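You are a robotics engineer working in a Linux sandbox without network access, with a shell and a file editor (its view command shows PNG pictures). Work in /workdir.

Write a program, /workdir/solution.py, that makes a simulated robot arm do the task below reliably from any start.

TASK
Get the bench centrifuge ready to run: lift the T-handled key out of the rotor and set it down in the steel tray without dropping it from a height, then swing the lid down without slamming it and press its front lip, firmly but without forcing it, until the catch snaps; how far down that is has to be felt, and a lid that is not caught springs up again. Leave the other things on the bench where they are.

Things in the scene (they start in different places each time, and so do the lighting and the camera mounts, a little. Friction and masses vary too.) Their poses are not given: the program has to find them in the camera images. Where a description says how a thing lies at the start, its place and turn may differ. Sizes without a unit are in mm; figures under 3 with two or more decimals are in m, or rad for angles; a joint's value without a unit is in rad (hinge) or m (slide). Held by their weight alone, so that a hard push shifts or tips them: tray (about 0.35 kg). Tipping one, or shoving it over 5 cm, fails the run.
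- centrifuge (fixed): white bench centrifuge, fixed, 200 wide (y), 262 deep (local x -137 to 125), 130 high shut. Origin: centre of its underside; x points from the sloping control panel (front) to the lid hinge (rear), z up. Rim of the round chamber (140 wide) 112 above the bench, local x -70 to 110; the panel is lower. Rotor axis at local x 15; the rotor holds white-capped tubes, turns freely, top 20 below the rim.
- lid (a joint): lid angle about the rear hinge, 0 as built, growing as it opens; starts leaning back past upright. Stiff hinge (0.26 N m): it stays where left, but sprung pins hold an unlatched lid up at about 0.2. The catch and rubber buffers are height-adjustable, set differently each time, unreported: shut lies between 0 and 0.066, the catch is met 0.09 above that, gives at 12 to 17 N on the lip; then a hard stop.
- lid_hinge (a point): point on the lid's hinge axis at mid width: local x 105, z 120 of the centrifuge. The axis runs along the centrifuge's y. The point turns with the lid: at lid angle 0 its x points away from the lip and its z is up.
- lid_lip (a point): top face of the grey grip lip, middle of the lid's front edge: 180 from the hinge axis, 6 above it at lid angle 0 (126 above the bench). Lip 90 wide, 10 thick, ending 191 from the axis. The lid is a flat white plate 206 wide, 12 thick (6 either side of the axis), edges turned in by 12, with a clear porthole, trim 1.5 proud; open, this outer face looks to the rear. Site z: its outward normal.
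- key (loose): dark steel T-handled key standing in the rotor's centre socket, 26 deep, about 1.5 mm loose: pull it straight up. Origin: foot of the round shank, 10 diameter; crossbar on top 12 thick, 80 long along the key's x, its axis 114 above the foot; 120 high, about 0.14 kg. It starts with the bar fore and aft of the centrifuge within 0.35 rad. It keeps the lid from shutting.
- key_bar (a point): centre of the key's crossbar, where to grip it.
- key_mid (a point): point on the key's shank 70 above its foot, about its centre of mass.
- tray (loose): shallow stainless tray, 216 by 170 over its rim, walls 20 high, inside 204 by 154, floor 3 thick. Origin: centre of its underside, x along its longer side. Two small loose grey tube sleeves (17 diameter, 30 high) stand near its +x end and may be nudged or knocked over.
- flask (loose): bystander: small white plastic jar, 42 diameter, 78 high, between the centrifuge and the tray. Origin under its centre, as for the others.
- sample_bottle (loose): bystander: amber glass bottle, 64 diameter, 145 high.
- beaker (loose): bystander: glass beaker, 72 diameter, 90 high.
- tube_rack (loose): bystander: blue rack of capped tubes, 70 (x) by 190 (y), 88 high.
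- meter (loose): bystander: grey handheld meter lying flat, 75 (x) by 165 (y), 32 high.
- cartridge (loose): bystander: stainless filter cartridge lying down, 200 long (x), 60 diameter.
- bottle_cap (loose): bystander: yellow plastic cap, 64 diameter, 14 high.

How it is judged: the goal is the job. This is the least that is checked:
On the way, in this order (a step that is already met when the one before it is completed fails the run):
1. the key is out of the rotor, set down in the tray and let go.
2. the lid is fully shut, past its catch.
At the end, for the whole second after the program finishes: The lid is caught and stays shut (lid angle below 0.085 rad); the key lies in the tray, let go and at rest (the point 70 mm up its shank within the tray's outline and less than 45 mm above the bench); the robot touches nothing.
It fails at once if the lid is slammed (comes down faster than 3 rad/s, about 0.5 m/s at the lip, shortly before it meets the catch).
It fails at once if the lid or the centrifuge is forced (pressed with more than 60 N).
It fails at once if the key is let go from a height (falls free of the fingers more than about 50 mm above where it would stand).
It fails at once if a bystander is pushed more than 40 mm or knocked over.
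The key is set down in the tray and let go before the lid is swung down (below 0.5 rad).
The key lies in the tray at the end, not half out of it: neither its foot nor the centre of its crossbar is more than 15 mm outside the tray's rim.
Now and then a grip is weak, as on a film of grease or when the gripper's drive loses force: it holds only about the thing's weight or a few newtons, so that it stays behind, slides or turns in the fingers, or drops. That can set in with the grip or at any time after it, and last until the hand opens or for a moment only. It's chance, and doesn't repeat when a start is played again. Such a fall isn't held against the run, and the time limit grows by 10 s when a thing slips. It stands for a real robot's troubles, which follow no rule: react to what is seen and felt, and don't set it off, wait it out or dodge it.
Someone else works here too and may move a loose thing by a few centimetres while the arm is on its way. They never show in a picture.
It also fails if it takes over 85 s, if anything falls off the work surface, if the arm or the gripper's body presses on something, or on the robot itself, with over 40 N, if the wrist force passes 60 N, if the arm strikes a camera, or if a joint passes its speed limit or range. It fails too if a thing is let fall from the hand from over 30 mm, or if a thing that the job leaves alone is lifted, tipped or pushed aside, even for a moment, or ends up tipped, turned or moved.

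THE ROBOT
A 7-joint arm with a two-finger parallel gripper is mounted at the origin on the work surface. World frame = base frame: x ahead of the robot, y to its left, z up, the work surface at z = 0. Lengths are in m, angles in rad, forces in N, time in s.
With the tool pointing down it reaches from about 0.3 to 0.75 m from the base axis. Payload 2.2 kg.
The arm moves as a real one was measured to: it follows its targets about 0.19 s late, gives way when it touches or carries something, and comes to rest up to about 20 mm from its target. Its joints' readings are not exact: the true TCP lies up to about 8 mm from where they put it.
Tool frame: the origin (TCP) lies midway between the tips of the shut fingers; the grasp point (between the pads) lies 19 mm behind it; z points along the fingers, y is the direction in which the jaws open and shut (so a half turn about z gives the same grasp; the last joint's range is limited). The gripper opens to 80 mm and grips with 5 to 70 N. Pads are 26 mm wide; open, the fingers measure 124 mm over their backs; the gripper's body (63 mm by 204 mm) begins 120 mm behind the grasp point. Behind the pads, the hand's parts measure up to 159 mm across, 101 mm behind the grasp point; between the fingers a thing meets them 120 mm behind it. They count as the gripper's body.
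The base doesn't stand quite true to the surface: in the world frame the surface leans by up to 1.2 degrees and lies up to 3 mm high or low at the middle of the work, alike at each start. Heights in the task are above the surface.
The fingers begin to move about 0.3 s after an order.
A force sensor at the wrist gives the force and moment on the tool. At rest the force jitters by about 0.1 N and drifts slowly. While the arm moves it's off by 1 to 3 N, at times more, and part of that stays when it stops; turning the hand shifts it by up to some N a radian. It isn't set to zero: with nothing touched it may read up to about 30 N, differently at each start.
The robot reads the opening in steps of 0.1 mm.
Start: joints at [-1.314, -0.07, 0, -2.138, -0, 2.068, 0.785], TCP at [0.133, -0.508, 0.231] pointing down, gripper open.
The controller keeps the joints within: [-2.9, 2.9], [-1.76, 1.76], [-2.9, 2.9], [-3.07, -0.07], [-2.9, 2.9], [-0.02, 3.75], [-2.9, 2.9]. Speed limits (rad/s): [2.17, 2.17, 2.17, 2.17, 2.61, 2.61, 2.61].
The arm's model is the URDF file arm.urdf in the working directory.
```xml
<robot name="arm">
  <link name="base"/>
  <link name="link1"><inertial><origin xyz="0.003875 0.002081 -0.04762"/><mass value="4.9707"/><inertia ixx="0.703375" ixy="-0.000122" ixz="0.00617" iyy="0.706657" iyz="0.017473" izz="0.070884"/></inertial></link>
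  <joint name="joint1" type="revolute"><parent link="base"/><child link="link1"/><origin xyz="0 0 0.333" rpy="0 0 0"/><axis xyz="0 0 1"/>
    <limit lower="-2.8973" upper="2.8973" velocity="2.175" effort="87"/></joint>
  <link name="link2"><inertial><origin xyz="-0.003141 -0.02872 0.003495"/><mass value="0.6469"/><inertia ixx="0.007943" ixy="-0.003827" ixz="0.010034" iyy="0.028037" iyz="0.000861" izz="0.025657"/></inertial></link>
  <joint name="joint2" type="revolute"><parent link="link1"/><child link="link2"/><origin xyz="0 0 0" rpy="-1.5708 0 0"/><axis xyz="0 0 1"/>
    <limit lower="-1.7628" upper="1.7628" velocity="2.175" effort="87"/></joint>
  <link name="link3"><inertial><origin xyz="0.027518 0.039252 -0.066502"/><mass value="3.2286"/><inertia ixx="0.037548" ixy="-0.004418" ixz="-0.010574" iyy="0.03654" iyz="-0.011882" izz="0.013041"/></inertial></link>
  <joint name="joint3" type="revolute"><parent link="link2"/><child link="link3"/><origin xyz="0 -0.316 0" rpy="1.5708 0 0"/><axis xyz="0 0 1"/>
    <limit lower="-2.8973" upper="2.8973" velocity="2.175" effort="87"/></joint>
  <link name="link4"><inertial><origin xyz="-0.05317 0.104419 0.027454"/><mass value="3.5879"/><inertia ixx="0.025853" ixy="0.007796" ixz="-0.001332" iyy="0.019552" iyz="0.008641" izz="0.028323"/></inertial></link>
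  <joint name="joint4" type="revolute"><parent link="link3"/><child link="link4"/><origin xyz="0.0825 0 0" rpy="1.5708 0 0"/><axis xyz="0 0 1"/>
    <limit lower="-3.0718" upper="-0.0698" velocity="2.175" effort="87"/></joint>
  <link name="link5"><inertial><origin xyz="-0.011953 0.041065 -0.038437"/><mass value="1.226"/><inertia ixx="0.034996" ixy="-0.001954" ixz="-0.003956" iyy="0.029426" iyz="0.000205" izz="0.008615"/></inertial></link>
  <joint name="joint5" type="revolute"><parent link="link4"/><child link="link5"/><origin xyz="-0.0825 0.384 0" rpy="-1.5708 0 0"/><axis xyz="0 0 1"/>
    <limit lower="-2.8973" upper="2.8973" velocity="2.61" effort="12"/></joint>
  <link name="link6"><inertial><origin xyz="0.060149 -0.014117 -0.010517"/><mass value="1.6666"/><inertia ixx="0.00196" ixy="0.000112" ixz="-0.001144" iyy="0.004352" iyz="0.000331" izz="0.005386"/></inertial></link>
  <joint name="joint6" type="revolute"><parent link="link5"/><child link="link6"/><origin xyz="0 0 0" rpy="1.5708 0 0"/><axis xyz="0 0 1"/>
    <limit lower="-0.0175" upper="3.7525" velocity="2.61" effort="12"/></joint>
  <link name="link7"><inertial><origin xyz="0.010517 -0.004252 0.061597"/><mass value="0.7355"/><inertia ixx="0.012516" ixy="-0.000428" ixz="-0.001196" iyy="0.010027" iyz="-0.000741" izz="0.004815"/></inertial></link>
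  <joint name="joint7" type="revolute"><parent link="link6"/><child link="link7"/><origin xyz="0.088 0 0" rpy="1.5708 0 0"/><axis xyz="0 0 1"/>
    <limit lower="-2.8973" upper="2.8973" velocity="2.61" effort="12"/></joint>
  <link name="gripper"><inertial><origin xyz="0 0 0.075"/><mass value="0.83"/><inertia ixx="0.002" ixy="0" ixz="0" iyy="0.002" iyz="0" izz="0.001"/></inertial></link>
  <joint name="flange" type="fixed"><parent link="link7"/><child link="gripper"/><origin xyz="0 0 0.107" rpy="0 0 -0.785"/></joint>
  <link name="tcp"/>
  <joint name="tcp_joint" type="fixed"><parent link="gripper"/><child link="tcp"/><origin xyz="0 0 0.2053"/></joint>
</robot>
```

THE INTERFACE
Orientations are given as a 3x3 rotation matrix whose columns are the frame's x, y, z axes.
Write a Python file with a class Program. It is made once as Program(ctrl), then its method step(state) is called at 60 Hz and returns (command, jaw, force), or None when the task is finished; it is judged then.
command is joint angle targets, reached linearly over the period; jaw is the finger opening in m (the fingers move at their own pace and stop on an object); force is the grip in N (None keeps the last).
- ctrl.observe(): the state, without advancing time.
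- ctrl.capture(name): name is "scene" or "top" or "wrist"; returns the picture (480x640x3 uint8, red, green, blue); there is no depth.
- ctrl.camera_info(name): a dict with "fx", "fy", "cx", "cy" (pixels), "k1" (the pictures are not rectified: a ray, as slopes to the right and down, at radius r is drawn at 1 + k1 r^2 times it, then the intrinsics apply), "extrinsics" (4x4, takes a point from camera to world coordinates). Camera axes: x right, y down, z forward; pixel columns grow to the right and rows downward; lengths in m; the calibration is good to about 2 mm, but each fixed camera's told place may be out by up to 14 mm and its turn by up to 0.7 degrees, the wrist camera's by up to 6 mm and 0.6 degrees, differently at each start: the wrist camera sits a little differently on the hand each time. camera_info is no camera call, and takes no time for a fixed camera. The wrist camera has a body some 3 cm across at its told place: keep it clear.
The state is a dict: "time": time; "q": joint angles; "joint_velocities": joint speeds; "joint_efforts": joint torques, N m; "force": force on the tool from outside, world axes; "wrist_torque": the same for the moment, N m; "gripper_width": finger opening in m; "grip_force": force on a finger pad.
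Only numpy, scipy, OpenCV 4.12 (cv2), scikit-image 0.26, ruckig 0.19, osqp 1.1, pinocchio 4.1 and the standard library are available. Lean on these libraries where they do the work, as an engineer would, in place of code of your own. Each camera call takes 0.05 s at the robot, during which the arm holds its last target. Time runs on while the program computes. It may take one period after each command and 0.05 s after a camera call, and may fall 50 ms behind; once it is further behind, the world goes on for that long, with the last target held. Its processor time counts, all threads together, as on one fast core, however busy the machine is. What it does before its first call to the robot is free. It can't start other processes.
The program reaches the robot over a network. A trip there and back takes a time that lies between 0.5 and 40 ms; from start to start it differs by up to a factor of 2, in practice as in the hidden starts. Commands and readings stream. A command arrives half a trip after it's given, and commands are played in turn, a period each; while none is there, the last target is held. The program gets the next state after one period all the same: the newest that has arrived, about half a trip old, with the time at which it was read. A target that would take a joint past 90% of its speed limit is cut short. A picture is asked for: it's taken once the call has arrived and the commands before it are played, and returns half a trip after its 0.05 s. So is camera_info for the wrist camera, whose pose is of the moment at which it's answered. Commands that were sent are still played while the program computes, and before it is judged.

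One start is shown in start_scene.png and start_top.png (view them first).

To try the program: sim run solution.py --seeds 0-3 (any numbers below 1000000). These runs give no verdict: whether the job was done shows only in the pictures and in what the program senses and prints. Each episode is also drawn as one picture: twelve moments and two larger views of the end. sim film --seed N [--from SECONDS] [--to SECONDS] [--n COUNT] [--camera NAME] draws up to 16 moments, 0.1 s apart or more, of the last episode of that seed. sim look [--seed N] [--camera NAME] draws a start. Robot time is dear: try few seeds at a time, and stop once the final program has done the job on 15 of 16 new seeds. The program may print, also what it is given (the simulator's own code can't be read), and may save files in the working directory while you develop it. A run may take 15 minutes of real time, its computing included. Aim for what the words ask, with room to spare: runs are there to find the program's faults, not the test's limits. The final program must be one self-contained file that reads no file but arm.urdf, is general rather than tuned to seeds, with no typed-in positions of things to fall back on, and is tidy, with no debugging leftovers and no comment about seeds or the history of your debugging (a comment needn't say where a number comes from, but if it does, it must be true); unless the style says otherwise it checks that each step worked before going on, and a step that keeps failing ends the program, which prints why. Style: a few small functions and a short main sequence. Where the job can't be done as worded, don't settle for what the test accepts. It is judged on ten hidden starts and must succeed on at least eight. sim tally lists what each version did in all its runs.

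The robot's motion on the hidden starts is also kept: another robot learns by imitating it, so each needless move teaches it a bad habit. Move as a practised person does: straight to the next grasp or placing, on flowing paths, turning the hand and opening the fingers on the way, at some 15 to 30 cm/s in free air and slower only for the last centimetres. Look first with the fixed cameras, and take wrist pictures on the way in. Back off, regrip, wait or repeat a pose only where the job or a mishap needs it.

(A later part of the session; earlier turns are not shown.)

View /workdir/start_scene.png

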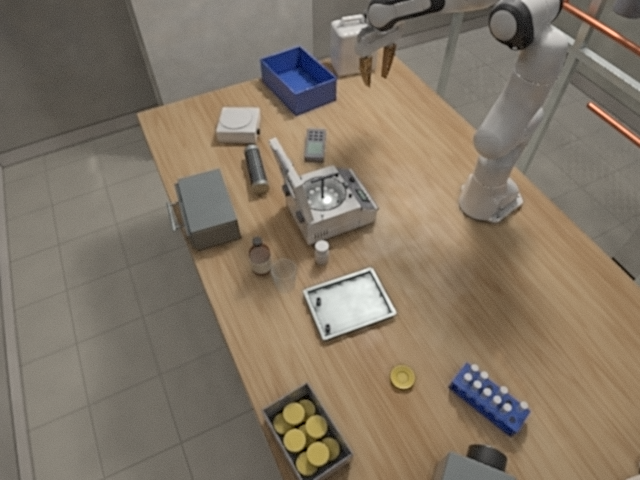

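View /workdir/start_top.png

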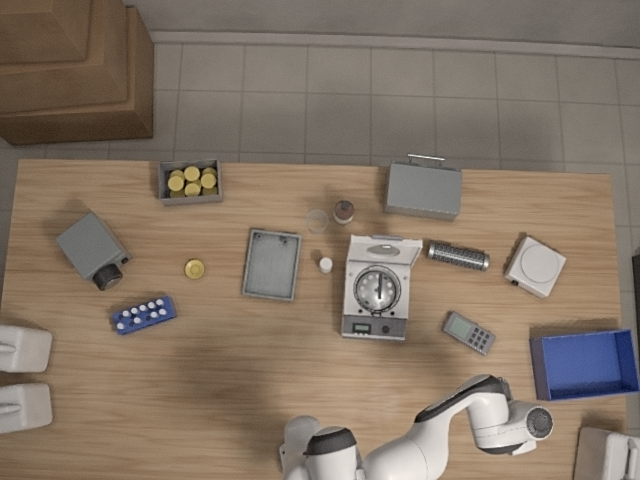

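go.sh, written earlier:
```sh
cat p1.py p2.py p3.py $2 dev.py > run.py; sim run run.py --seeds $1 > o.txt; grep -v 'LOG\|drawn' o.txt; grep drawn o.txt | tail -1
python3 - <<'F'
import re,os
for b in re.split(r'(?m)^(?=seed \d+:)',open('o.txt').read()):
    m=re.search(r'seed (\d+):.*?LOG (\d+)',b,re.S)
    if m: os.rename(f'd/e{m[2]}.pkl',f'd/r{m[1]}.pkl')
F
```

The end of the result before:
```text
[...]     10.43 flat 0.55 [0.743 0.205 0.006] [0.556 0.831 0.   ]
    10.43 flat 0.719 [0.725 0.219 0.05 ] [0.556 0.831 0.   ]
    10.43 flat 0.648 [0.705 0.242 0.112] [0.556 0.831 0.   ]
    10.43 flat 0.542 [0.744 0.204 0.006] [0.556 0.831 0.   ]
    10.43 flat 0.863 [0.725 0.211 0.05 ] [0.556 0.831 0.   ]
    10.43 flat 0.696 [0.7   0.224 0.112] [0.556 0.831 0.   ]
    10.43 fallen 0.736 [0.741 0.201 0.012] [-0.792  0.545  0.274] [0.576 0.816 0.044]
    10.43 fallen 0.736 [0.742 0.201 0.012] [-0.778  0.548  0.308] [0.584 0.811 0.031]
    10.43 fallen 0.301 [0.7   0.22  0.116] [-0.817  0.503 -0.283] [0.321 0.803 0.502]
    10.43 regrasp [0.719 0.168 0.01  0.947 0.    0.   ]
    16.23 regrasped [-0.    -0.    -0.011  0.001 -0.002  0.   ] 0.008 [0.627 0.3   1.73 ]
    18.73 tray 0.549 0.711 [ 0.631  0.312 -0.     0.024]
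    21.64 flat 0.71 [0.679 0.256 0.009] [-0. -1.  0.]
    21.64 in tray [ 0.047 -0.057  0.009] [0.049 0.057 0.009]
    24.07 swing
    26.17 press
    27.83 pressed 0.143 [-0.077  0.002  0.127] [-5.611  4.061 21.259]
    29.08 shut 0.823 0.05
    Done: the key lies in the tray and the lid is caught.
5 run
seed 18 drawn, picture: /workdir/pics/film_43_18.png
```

```bash
cd /workdir; python3 sh.py 16 13.5 17 5; python3 sh.py 11 4.4 6 3;  python3 sh.py 11 16.5 19 6
```

View /workdir/m.png

```text
13.50 [570.  10.  40.] [570.   10.4  89.1] [-2.5 -1.6 -1.3] w34.0 g0.0
13.58 [571.  10.  34.] [570.1  10.4  71.5] [-1.6 -2.  -0.3] w34.0 g0.0
13.67 [571.  10.  32.] [570.1  10.4  55.6] [-3.  -1.3 -0.7] w34.0 g0.0
13.75 [571.  10.  31.] [570.2  10.5  43.2] [-2.2 -1.6 -0.9] w34.0 g0.0
13.83 [571.  10.  30.] [570.2  10.5  34.9] [-2.  -1.7 -1.3] w34.0 g0.0
13.92 [571.  10.  27.] [570.1  10.5  30.4] [-2.3 -1.9 -0.9] w34.0 g0.0
14.00 [571.  10.  23.] [570.   10.5  28.2] [-2.6 -1.8 -1. ] w34.0 g0.0
14.08 [571.  10.  20.] [570.2  10.5  26.9] [-2.4 -1.8 -1. ] w34.0 g0.0
14.17 [571.  10.  18.] [570.4  10.5  25.4] [ 0.1 -0.   0.3] w34.0 g0.0
14.25 [571.  10.  16.] [570.6  10.5  23.5] [0.3 0.5 0.5] w34.0 g0.0
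14.33 [571.  10.  13.] [570.7  10.5  21.3] [-0.2  0.3 -0. ] w34.0 g0.0
14.42 [571.  10.  11.] [570.7  10.5  18.9] [-0.2  0.8  0. ] w34.0 g0.0
14.50 [571.  10.   8.] [570.6  10.5  16.4] [-0.3  0.7 -0. ] w34.0 g0.0
14.58 [571.  10.   6.] [570.5  10.6  13.8] [-0.2  0.4 -0.2] w34.0 g0.0
14.67 [571.  10.   3.] [570.5  10.5  11.2] [-0.2  0.2  0.3] w34.0 g0.0
14.75 [571.  10.   1.] [570.4  10.5   8.6] [-0.   0.4  0. ] w34.0 g0.0
14.83 [571.  10.  -2.] [570.3  10.6   6.1] [ 0.1  0.4 -0. ] w34.0 g0.0
14.92 [571.  10.  -4.] [570.3  10.6   3.6] [-0.2  0.2  0.4] w34.0 g0.0
15.00 [571.  10.  -7.] [570.2  10.5   1.2] [0.1 0.2 0.3] w34.0 g0.0
15.08 [571.  10.  -9.] [570.2  10.5  -1.1] [-0.5  0.3  2.6] w34.0 g2.5
15.17 [571.  10.  -9.] [570.5  10.5  -1.4] [-1.8  0.2  6.1] w34.0 g2.9
15.25 [571.  10.  -7.] [570.5  10.6  -1.4] [-2.   0.2  6.4] w34.0 g3.0
15.33 [571.  10.  -5.] [570.4  10.5  -1.5] [-1.8  0.2  6.2] w34.0 g3.0
15.42 [571.  10.  -5.] [570.5  10.5  -1.3] [-2.1  0.1  5.8] w34.0 g2.6
15.50 [571.  10.  -5.] [570.6  10.6  -1.2] [-2.2  0.   5.2] w34.0 g2.4
15.58 [571.  10.  -5.] [570.6  10.6  -1.2] [-2.2  0.1  5. ] w34.0 g2.4
15.67 [571.  10.  -5.] [570.6  10.5  -1.2] [-2.2  0.2  5.1] w34.0 g2.4
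15.75 [571.  10.  -5.] [570.6  10.5  -1.2] [-2.   0.2  5. ] w31.8 g2.4
15.83 [571.  10.  -5.] [570.6  10.5  -1.2] [-0.6  0.3  4.6] w24.8 g2.2
15.92 [571.  10.  -5.] [570.6  10.5  -1.2] [-0.3  0.2  4.6] w16.7 g2.2
16.00 [571.  10.  -5.] [570.7  10.5  -1.1] [-0.2 -0.   4.1] w8.4 g5.8
16.08 [571.  10.  -4.] [570.7  10.5  -1.1] [-0.1  0.1  3.7] w4.0 g39.8
16.17 [571.  10.   1.] [570.7  10.5  -1.1] [-0.2  0.1  3.8] w4.0 g39.8
16.25 [571.  10.  11.] [570.8  10.5  -1. ] [-0.3  0.1  3.1] w4.0 g39.6
16.33 [571.  10.  27.] [571.1  10.5  -0.3] [-0.2  0.1  0.2] w3.8 g40.0
16.42 [571.  10.  48.] [570.7  10.4   1.6] [ 0.2  0.4 -1.5] w3.8 g40.0
16.50 [571.  10.  72.] [570.1  10.3   7.5] [ 0.1  0.7 -2.3] w3.8 g40.0
16.58 [571.  10.  95.] [570.   10.2  19.2] [ 0.2 -0.3 -2.4] w4.4 g30.0
16.67 [571.  10. 118.] [570.2   9.7  37.1] [ 0.3  0.4 -1.6] w10.1 g0.0
16.75 [571.  10. 142.] [571.1   8.8  60.2] [ 1.1 -1.3 -0.8] w17.9 g0.0
16.83 [571.  10. 165.] [572.1   8.2  86.6] [ 0.6 -0.6  1. ] w26.2 g0.0
16.92 [571.  10. 188.] [572.4   8.3 113.9] [ 0.7 -0.7  0.1] w34.4 g0.0
17.00 [571.  10. 212.] [571.9   8.8 140.5] [0.4 0.3 0.1] w42.8 g0.0
4.41 [448.  79. 161.] [449.9  79.8 159.2] [-0.9 -0.4  0.2] w14.3 g0.0
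4.46 [448.  79. 161.] [449.9  79.8 159.2] [-1.2 -0.4  0.1] w9.4 g14.5
4.51 [448.  79. 161.] [449.9  79.8 159.1] [-1.1 -0.4  0.3] w8.7 g40.0
4.56 [448.  79. 162.] [449.9  79.8 159.1] [-1.  -0.4  0.3] w8.7 g40.0
4.61 [448.  79. 164.] [449.9  79.8 159.2] [-1.  -0.3  0.2] w8.7 g40.0
4.66 [448.  79. 168.] [450.   79.8 159.3] [-1.1 -0.4 -0.2] w8.7 g40.0
4.71 [448.  79. 173.] [450.   79.8 159.5] [-1.  -0.6 -1.2] w8.7 g40.0
4.76 [448.  79. 178.] [449.8  79.6 160. ] [-1.  -0.2 -2. ] w8.7 g40.0
4.81 [448.  79. 183.] [449.6  79.2 161.4] [-0.9  0.3 -2. ] w8.7 g40.0
4.86 [448.  79. 188.] [449.3  78.7 163.5] [-0.6  0.3 -2.1] w8.7 g40.0
4.91 [448.  79. 193.] [448.9  78.1 166.4] [-0.6  0.2 -2.3] w10.0 g6.2
4.96 [448.  79. 199.] [448.1  77.3 169.9] [-0.5 -0.9 -1.5] w13.4 g0.0
5.01 [448.  79. 207.] [447.7  76.6 174.4] [-0.9 -1.9 -0.9] w16.4 g0.0
5.06 [448.  79. 217.] [447.5  76.1 179.8] [-1.9 -1.9 -0.2] w17.5 g0.0
5.11 [448.  79. 227.] [447.3  75.8 185.9] [-2.5 -0.8  0.1] w16.7 g0.0
5.16 [448.  79. 237.] [447.2  75.7 192.6] [-1.8 -0.  -0.1] w13.2 g0.0
5.21 [448.  78. 246.] [447.2  75.7 200.1] [-1.5  0.3 -0.6] w8.7 g0.0
5.26 [447.  78. 255.] [447.1  75.8 208.3] [-1.2 -0.8 -0. ] w3.9 g0.0
5.31 [447.  76. 262.] [446.9  76.  217.1] [-1.2 -1.1 -0.1] w1.4 g0.0
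5.36 [446.  74. 269.] [446.8  76.2 226.3] [-1.3 -0.1 -0.2] w0.5 g0.0
5.41 [446.  72. 276.] [446.5  76.1 235.5] [-1.6  0.   0.3] w0.5 g0.0
5.46 [447.  72. 284.] [446.   75.6 244.3] [-1.2 -0.   0.1] w0.5 g0.0
5.51 [447.  72. 293.] [445.2  75.2 252.8] [-0.7  0.  -0.3] w0.5 g0.0
5.56 [447.  73. 303.] [444.5  74.6 260.9] [-0.9  0.4  0.4] w0.5 g0.0
5.61 [447.  74. 313.] [444.1  73.9 268.8] [-2.  -0.8  0.1] w2.6 g0.0
5.66 [447.  75. 322.] [443.9  73.3 276.8] [-1.7 -0.5 -1.4] w6.7 g0.0
5.71 [446.  76. 329.] [443.9  73.1 285.3] [-2.1 -2.2 -1.6] w11.3 g0.0
5.76 [444.  79. 335.] [444.1  73.4 294.2] [-1.9 -3.1 -0.5] w16.2 g0.0
5.81 [440.  84. 338.] [444.3  74.1 303.1] [-1.4 -2.5 -0.4] w21.1 g0.0
5.86 [434.  89. 340.] [444.6  74.9 311.8] [-0.7 -2.   0.8] w26.2 g0.0
5.91 [425.  95. 340.] [444.5  76.  319.7] [ 0.4 -0.9  0.7] w31.1 g0.0
5.96 [416. 100. 340.] [443.7  77.8 326.4] [ 0.8 -1.4  0.7] w36.2 g0.0
16.52 [ 485. -279.   62.] [ 479.3 -286.7  100.9] [-1.5 -0.4 -0.7] w8.6 g39.8
16.62 [ 489. -277.   45.] [ 487.2 -289.7   94.2] [-2.8  0.7 12.2] w8.6 g40.0
16.73 [ 493. -275.   30.] [ 497.5 -291.6   93.3] [-3.6  0.7 16.6] w8.6 g40.0
16.82 [ 495. -274.   20.] [ 508.6 -292.2   91.1] [-1.6  0.1 19.8] w8.7 g40.0
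16.93 [ 496. -273.   17.] [ 520.8 -291.9   87.5] [ 2.9  0.8 23.1] w8.7 g40.0
17.02 [ 498. -272.   14.] [ 530.7 -290.7   81.8] [ 6.4 -0.7 23.1] w8.8 g40.0
17.12 [ 498. -272.    9.] [ 528.4 -283.2   64. ] [-0.9  0.9 -3.4] w8.9 g40.0
17.23 [ 499. -271.    6.] [ 510.  -272.2   30.8] [-5.2  1.7 -9.3] w9.3 g41.7
17.32 [ 499. -271.    2.] [ 493.7 -267.4    5.5] [-7.9  6.8  5. ] w9.6 g64.5
17.43 [ 499. -271.   -1.] [ 495.3 -270.     7.5] [-7.5  3.3  0.1] w9.5 g47.0
17.52 [ 499. -271.   -2.] [ 495.3 -270.3    7.3] [-7.2  4.9  1.9] w9.5 g48.4
17.62 [ 499. -271.   -2.] [ 495.3 -270.3    7.5] [-7.2  4.7  2.4] w9.5 g47.8
17.73 [ 499. -271.   -2.] [ 494.8 -272.4    7.1] [-7.9 -0.2  1.3] w15.8 g10.2
17.82 [ 499. -271.   -2.] [ 493.6 -276.9    7.8] [-8.2 -1.3  2. ] w25.1 g9.1
17.93 [ 499. -271.   -0.] [ 492.2 -281.3    8.6] [-8.6 -3.3  1.2] w35.0 g8.7
18.02 [ 499. -271.    8.] [ 491.1 -284.5    9.1] [-8.7 -4.3  2.1] w45.0 g10.1
18.12 [ 499. -271.   24.] [ 490.9 -286.7   10.2] [-10.1  -3.3   0.9] w55.0 g8.8
18.23 [ 499. -271.   45.] [ 490.8 -287.2   11.1] [-8.1 -2.4 -5.2] w59.4 g5.6
18.32 [ 499. -271.   67.] [ 490.3 -284.3   11.3] [-6.9 -1.4 -9.5] w59.9 g3.6
18.43 [ 499. -271.   89.] [ 489.3 -279.7   11.5] [ -6.9  -1.2 -13.7] w60.0 g1.5
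18.52 [ 499. -271.  111.] [ 488.6 -272.2   12.4] [ -7.3  -0.2 -17.8] w60.0 g0.0
18.62 [ 499. -271.  133.] [ 489.2 -263.4   18.9] [ -8.1   1.2 -19.4] w60.0 g0.0
18.73 [ 499. -271.  155.] [ 489.2 -259.7   39.9] [ -6.8   2.1 -21. ] w60.0 g0.0
18.82 [ 499. -271.  177.] [ 485.5 -267.9   78.2] [ -5.8   1.3 -17.9] w60.0 g0.0
18.98 [ 499. -271.  199.] [ 478.8 -279.2  145.1] [ -6.1   0.1 -15.5] w60.0 g0.0
```

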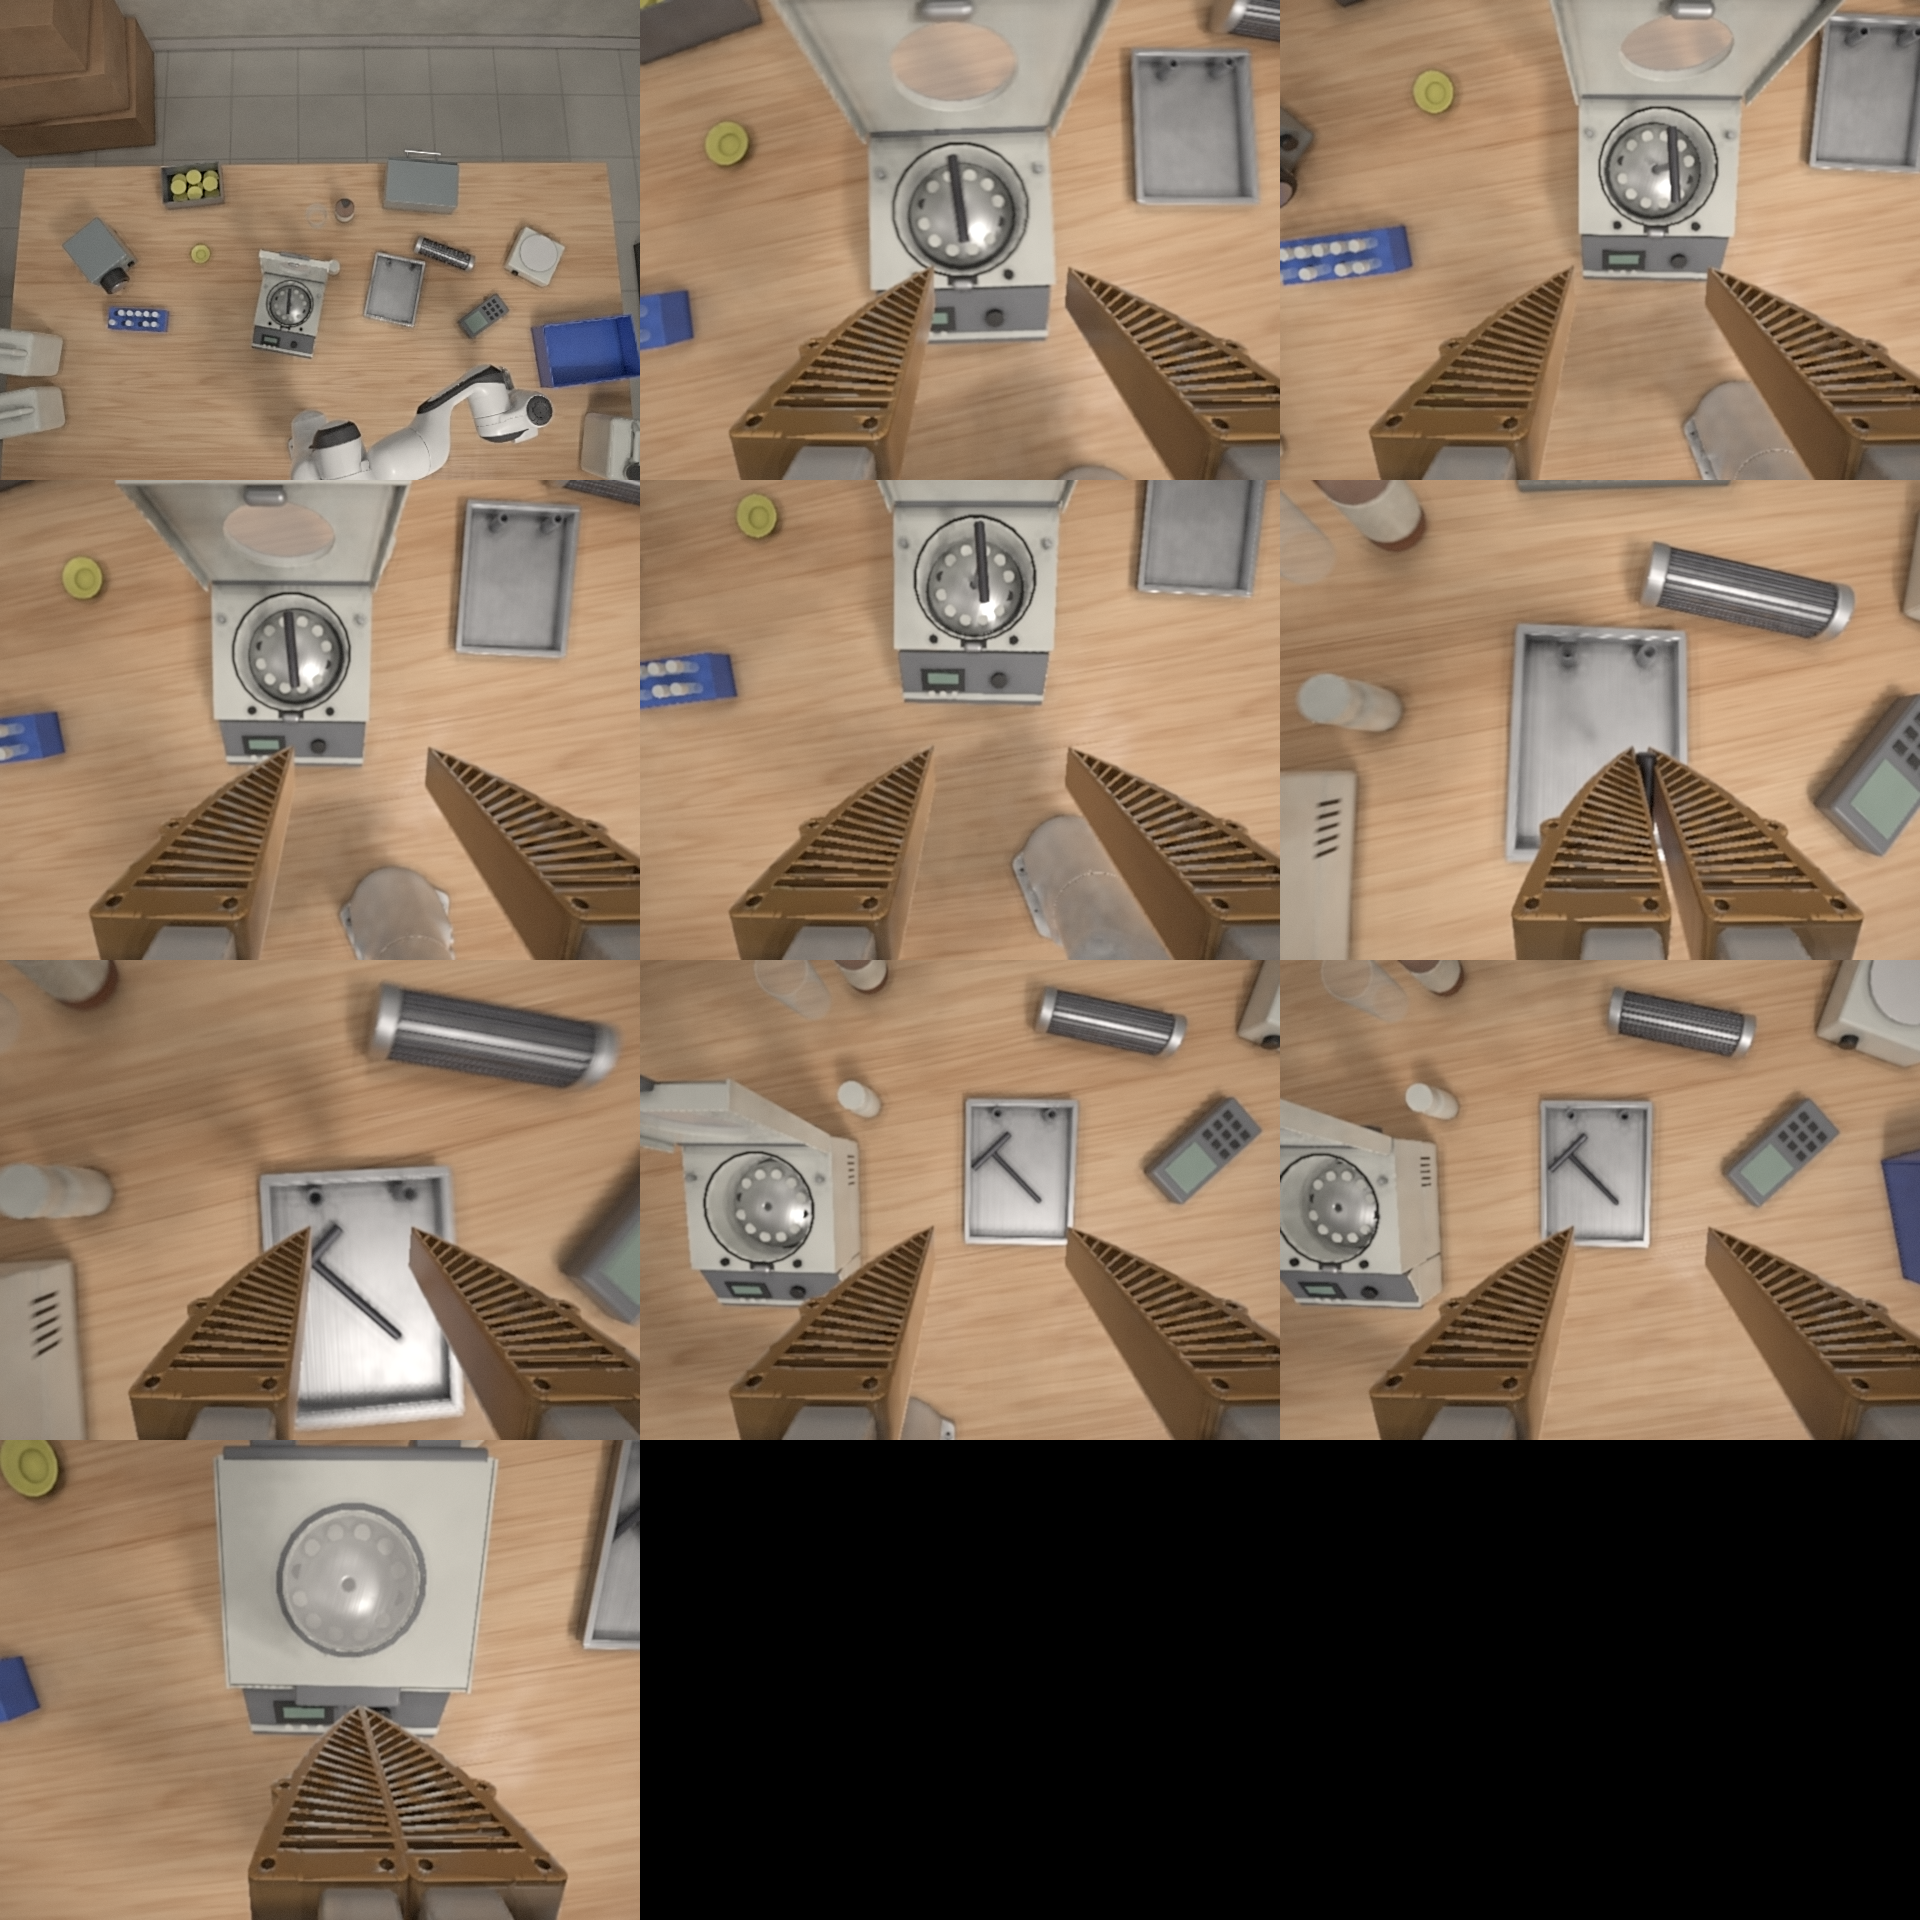

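```bash
cd /workdir; python3 - <<'E'
from ed import ed
ed('p1.py','(0.08, 0.08), near','(0.1, 0.1), near','score > 0.35 and share > 0.4','score > 0.45 and share > 0.25',
'''def open_lid_angle''','''def stands_in_rotor(views, centrifuge):
    """Whether pictures from two places both show the crossbar above the rotor's centre."""
    poses = [find_centrifuge(view, centrifuge) for view in views]
    yaws = [None if pose is None else find_bar(view, pose) for view, pose in zip(views, poses)]
    return None not in yaws and abs(yaws[0] - yaws[1]) < 0.15


def open_lid_angle''')
ed('p3.py','self.arm.width < 0.004','self.arm.width < 0.002',
'''            yaws = [find_bar(view, self.centrifuge) for view in views]
            if None not in yaws and abs(yaws[0] - yaws[1]) < 0.1:
''','''            if stands_in_rotor(views, self.centrifuge):
''',
'''            spot = near + yaw_matrix(self.centrifuge[3]) @ [x, y, 0]
            yield from arm.move(np.r_[spot[:2], OVER_LID, angles])''','''            spot = (near + yaw_matrix(self.centrifuge[3]) @ [x, y, 0])[:2]
            spot *= max(1, MIN_REACH / np.linalg.norm(spot))
            yield from arm.move(np.r_[spot, OVER_LID, angles])''',
'''                self.centrifuge = centrifuge
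''','''                self.tray[:2] += (centrifuge - self.centrifuge)[:2]  # the top camera's error
                self.centrifuge = centrifuge
''',
'''Bring the key to just above the hand pose `landing()`, sighting the tray on the way.''','''Carry the key over and start down towards `landing()`, sighting the tray afresh.''',
'''        for height in (0.11, 0.08, 0.05):''','''        for height in (0.10, 0.08, 0.06):''',
'''                yield from arm.move(raised(landing(), 0.025), 0.18, 0.02, self.check_hold)
''','',
'''        yield from arm.move(arc[0], 0.09, 0.006, self.check_hold)
        arm.tare()
        DBG('arc')
''','',
'''        yield from arm.follow(arc[:4]''','''        arm.tare()
        yield from arm.move(raised(arc[0], 0.015), 0.18, 0.028, landed)
        yield from arm.move(arc[0], 0.09, 0.008, landed)
        if not landed():
            arm.tare()
        DBG('arc')
        yield from arm.follow(arc[:4]''',
'''        yield from arm.move(raised(placing, 0.015), 0.08, 0.004, self.check_hold)
        arm.tare()
        yield from arm.touch(raised(placing, -0.02), 5)
''','''        arm.tare()
        if not (yield from arm.move(raised(placing, 0.015), 0.1, 0.004,
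                                    lambda: self.check_hold() or arm.force[2] > 7)):
            arm.tare()
        yield from arm.touch(raised(placing, -0.02), 4)
''',
'''        view = arm.look()
        view.hide_tray_walls(self.tray)
        score''','''        view = self.look_for_key()
        score''',
'''            views = views[-1:] + [arm.look()]
            tray = find_tray(views[-1], self.tray)
            self.tray = self.tray if tray is None else tray
            views[-1].hide_tray_walls(self.tray)
''','''            views = views[-1:] + [self.look_for_key()]
''',
'''    def leave_tray(''','''    def look_for_key(self):
        view = self.arm.look()
        self.sight_tray(view)
        view.hide_tray_walls(self.tray)
        return view

    def leave_tray(''',
'''            tray = find_tray(arm.look(), self.tray)
            if tray is not None:
                self.tray = tray
''','''            if self.sight_tray(arm.look()):
''',
'''    def carry_to_tray(''','''    def sight_tray(self, view):
        tray = find_tray(view, self.tray)
        if tray is not None:
            self.tray = tray
        return tray is not None

    def carry_to_tray(''',
'def regrasp_pose(centrifuge, key):','def regrasp_pose(view, centrifuge, key):','regrasp_pose(self.centrifuge, key)','regrasp_pose(arm.look(), self.centrifuge, key)',
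'''        if twist < 2.1:
            options.append((cost + lean + 0.2 * twist + 200 * crowding, hand))''','''        clutter = view.read(view.grey, grid(0.02, 0.035, 0.005) @ rotation.T + place).mean()
        if twist < 2.1:
            options.append((cost + lean + 0.2 * twist + 200 * crowding + 4 * clutter, hand))''',
'''            yield from arm.touch(deepest, force)
            snapped = catch_height - arm.pose[2] > 0.008
''','''
            def snapped():
                return catch_height - arm.pose[2] > SNAP_TRAVEL

            yield from arm.move(deepest, 0.04, until=lambda: (
                arm.force[2] > (seating if snapped() else most)))
''','for force in PRESS_FORCES','for seating, most in PRESS_FORCES',
'''            clear = raised(on_lid(centrifuge, 0.08), 0.07)''','''            felt = snapped()
            clear = raised(on_lid(centrifuge, 0.08), 0.07)''',
'if snapped if angle is None else angle < (0.17 if snapped else 0.12)','if felt if angle is None else angle < (0.15 if felt else 0.12)')
ed('p1.py','PRESS_FORCES, FORCE_LIMIT = (21.0, 26.0, 29.0), 42.0','''PRESS_FORCES = ((16.0, 23.0), (26.0, 26.0), (29.0, 29.0))  # per try: after the snap, and at most
SNAP_TRAVEL, FORCE_LIMIT = 0.011, 42.0''','MAX_STRETCH = 0.3123, 0.088, 0.702','MAX_STRETCH, MIN_REACH = 0.3123, 0.088, 0.702, 0.33')
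E
echo '[[0.427,0.082,0.1],[0.541,0.312,1.3],[0.477,-0.302,0.45],[0.421,0.102,0.62]]' > inj.json; bash go.sh 11,16,19,21 inj.py | grep -v ' flat '
```

```text
seed 11: ran (24.45 s, 0.07 s of it while the program computed)
  peaks (forces smoothed over 0.04 s; joint_speed as a share of its limit): {'wrist_N': 22.8, 'joint_speed': 0.56}
  printed:
    2.85 cent 0.4 1.0 [ 0.427  0.082 -0.001 -0.196]
    2.85 bar 0.296 0.021 0.12 0.002
    4.49 grasp [ 0.002  0.001 -0.002  0.003  0.001  0.005] 0.009 [-1.091 -0.325  0.506]
    The key slipped out of the fingers.
    6.86 tray 0.494 1.0 [ 0.485 -0.276 -0.    -0.245]
    8.02 tray 0.638 0.672 [ 0.5   -0.283 -0.    -0.238]
    8.02 cent 0.507 1.0 [ 0.427  0.077  0.001 -0.209]
    8.02 cent 0.481 1.0 [ 0.427  0.076 -0.002 -0.211]
    8.02 bar 0.265 0.048 0.09 -0.005
    8.02 bar 0.289 0.039 0.12 -0.006
    8.99 cent 0.401 1.0 [ 0.428  0.08  -0.002 -0.199]
    8.99 bar 0.29 0.037 0.09 -0.006
    10.55 grasp [ 0.001  0.002 -0.002 -0.     0.001  0.004] 0.009 [-0.054  0.766 -0.148]
    13.15 tray 0.703 0.98 [ 0.492 -0.278 -0.    -0.231]
    13.93 arc
    15.38 open [-0.259 -0.482  2.267] [-0.001 -0.001 -0.002  0.008  0.001 -0.003]
    17.22 tray 0.527 0.532 [ 0.493 -0.277 -0.    -0.232]
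    17.22 in tray [ 0.016 -0.003  0.009] [-0.086  0.047  0.009]
    18.62 swing
    20.68 press
    21.93 pressed 0.144 [-0.074 -0.003  0.128] [-7.163  1.024 20.44 ]
    23.09 shut 0.842 0.03
    Done: the key lies in the tray and the lid is caught.
seed 16: ran (30.12 s, 0.62 s of it while the program computed)
  peaks (forces smoothed over 0.04 s; joint_speed as a share of its limit): {'wrist_N': 20.76, 'joint_speed': 0.63}
  printed:
    3.71 cent 0.448 1.0 [ 0.541  0.312  0.003 -0.303]
    3.71 bar 0.256 0.03 0.18 0.001
    5.27 grasp [ 0.001  0.001 -0.001  0.005 -0.     0.004] 0.009 [ 0.147 -0.288  0.567]
    The key slipped out of the fingers.
    9.23 tray 0.395 0.391 [ 0.529 -0.198 -0.    -0.139]
    10.39 tray 0.45 0.5 [ 0.529 -0.191 -0.    -0.13 ]
    10.39 cent 0.253 0.634 [ 0.558  0.295  0.011 -0.323]
    10.39 cent 0.234 0.458 [ 0.538  0.267 -0.01  -0.408]
    10.39 bar 0.081 0.031 -0.06 0.006
    10.39 bar 0.055 0.031 -0.18 0.002
    10.39 fallen 0.741 [ 0.588 -0.014  0.004] [ 0.914  0.403 -0.045] [ 0.402 -0.915 -0.025]
    10.39 fallen 0.74 [ 0.588 -0.013  0.006] [ 0.916  0.399 -0.04 ] [ 0.4   -0.917  0.   ]
    10.39 fallen 0.74 [ 0.588 -0.014  0.004] [ 0.915  0.402 -0.034] [ 0.402 -0.916 -0.02 ]
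    10.39 regrasp [ 0.572  0.023  0.005 -1.157  0.     0.   ]
    16.19 regrasped [-0.     0.001 -0.006 -0.002  0.001 -0.002] 0.008 [-0.654 -0.321  3.588]
    18.84 tray 0.578 0.744 [ 0.523 -0.179  0.    -0.196]
    22.35 tray 0.543 0.795 [ 0.521 -0.197  0.008 -0.181]
    22.35 in tray [0.036 0.001 0.009] [-0.078  0.003  0.009]
    24.24 swing
    26.23 press
    27.59 pressed 0.144 [-0.077 -0.002  0.128] [-5.735 -2.159 20.378]
    28.77 shut 0.697 0.06
    Done: the key lies in the tray and the lid is caught.
seed 19: ran (26.57 s, 0.06 s of it while the program computed)
  peaks (forces smoothed over 0.04 s; joint_speed as a share of its limit): {'wrist_N': 21.35, 'joint_speed': 0.41}
  printed:
    2.02 cent 0.351 0.878 [ 0.477 -0.302  0.004 -0.749]
    2.02 bar 0.268 0.021 -0.36 0.0
    3.82 grasp [ 0.     0.    -0.002 -0.005  0.001  0.004] 0.009 [ 0.086 -1.146  0.752]
    The key slipped out of the fingers.
    6.82 tray 0.466 0.55 [ 0.468  0.21   0.    -0.295]
    7.89 tray 0.588 0.8 [ 0.465  0.206 -0.    -0.283]
    7.89 cent 0.443 0.991 [ 0.474 -0.306  0.007 -0.767]
    7.89 cent 0.463 1.0 [ 0.474 -0.307  0.004 -0.768]
    7.89 bar 0.263 0.041 -0.27 0.004
    7.89 bar 0.259 0.039 -0.3 0.004
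    8.84 cent 0.372 1.0 [ 0.477 -0.304  0.004 -0.753]
    8.84 bar 0.272 0.032 -0.27 0.003
    10.52 grasp [ 0.001  0.003 -0.003 -0.003  0.003  0.004] 0.009 [-0.293 -0.739  1.371]
    13.70 tray 0.749 0.702 [ 0.467  0.221  0.    -0.286]
    14.49 arc
    15.89 open [0.165 0.959 7.927] [-0.003  0.005  0.002 -0.009  0.01   0.01 ]
    17.73 tray 0.707 0.765 [ 0.465  0.224  0.001 -0.292]
    17.73 in tray [0.023 0.008 0.009] [-0.078 -0.046  0.009]
    20.62 swing
    22.74 press
    24.04 pressed 0.145 [-0.077 -0.002  0.128] [-5.127  3.365 19.436]
    25.21 shut 0.908 0.05
    Done: the key lies in the tray and the lid is caught.
seed 21: ran (26.03 s, 1.74 s of it while the program computed)
  peaks (forces smoothed over 0.04 s; joint_speed as a share of its limit): {'wrist_N': 43.09, 'joint_speed': 0.51}
  printed:
    3.03 cent 0.32 1.0 [ 0.421  0.102  0.004 -0.494]
    3.03 bar 0.27 0.04 0.33 0.002
    4.71 grasp [-0.001  0.001 -0.001  0.011  0.001  0.003] 0.009 [-0.454  1.043  0.139]
    The key slipped out of the fingers.
    7.94 tray 0.266 0.45 [ 0.603 -0.154  0.     0.178]
    9.07 tray 0.383 0.6 [ 0.614 -0.184 -0.    -0.241]
    9.07 cent 0.439 1.0 [ 0.422  0.1    0.005 -0.502]
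    9.07 cent 0.472 1.0 [ 0.421  0.099  0.003 -0.506]
    9.07 bar 0.053 0.007 -0.12 0.006
    9.07 bar 0.035 -0.004 -0.27 0.006
    9.07 fallen 0.289 [0.368 0.19  0.113] [-0.779  0.461  0.426] [0.618 0.679 0.395]
    9.07 fallen 0.173 [0.372 0.19  0.026] [-0.449 -0.873  0.189] [-0.884  0.404 -0.233]
    9.07 fallen 0.202 [ 0.368  0.199 -0.007] [-0.841  0.435  0.322] [ 0.386  0.899 -0.209]
    10.77 tray 0.144 0.25 [ 0.632 -0.143 -0.    -0.072]
    10.77 cent 0.472 1.0 [ 0.421  0.099  0.003 -0.506]
    10.77 cent 0.492 1.0 [ 0.422  0.1    0.006 -0.503]
    10.77 bar 0.035 -0.004 -0.27 0.006
    10.77 bar 0.038 0.002 -0.03 0.0
    10.77 fallen 0.26 [0.386 0.187 0.008] [-0.492 -0.861  0.13 ] [-0.823  0.411 -0.391]
    10.77 fallen 0.262 [0.361 0.149 0.108] [-0.875  0.42  -0.242] [ 0.441  0.897 -0.037]
    10.77 fallen 0.181 [ 0.367  0.152 -0.001] [-0.791  0.395  0.468] [0.487 0.869 0.091]
    12.57 tray 0.459 0.463 [ 0.627 -0.174  0.    -0.233]
    12.57 cent 0.492 1.0 [ 0.422  0.1    0.006 -0.503]
    12.57 cent 0.345 0.69 [ 0.435  0.092  0.006 -0.497]
    12.57 bar 0.038 0.002 -0.03 0.0
    12.57 bar 0.077 -0.003 -0.06 0.003
    12.57 fallen 0.296 [0.386 0.187 0.033] [-0.395 -0.761  0.514] [-0.902  0.427 -0.062]
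    12.57 fallen 0.522 [0.414 0.062 0.124] [ 0.997 -0.013  0.076] [-0.051 -0.844  0.533]
    12.57 fallen 0.259 [0.363 0.15  0.074] [-0.855  0.459 -0.243] [0.457 0.887 0.066]
    12.57 regrasp [ 0.39   0.063  0.122 -0.013  0.     0.   ]
    17.26 regrasped [ 0.001  0.002 -0.012 -0.001  0.004 -0.004] 0.009 [ 1.741  3.423 -0.412]
    19.98 tray 0.631 0.936 [ 0.621 -0.167  0.    -0.244]
    22.85 tray 0.623 0.816 [ 0.62  -0.176  0.    -0.209]
    22.85 in tray [-0.025 -0.046  0.009] [-0.049  0.065  0.009]
    24.22 swing
    Stopped: the hand has run into something
4 run
seed 21 drawn, picture: /workdir/pics/film_47_21.png
```

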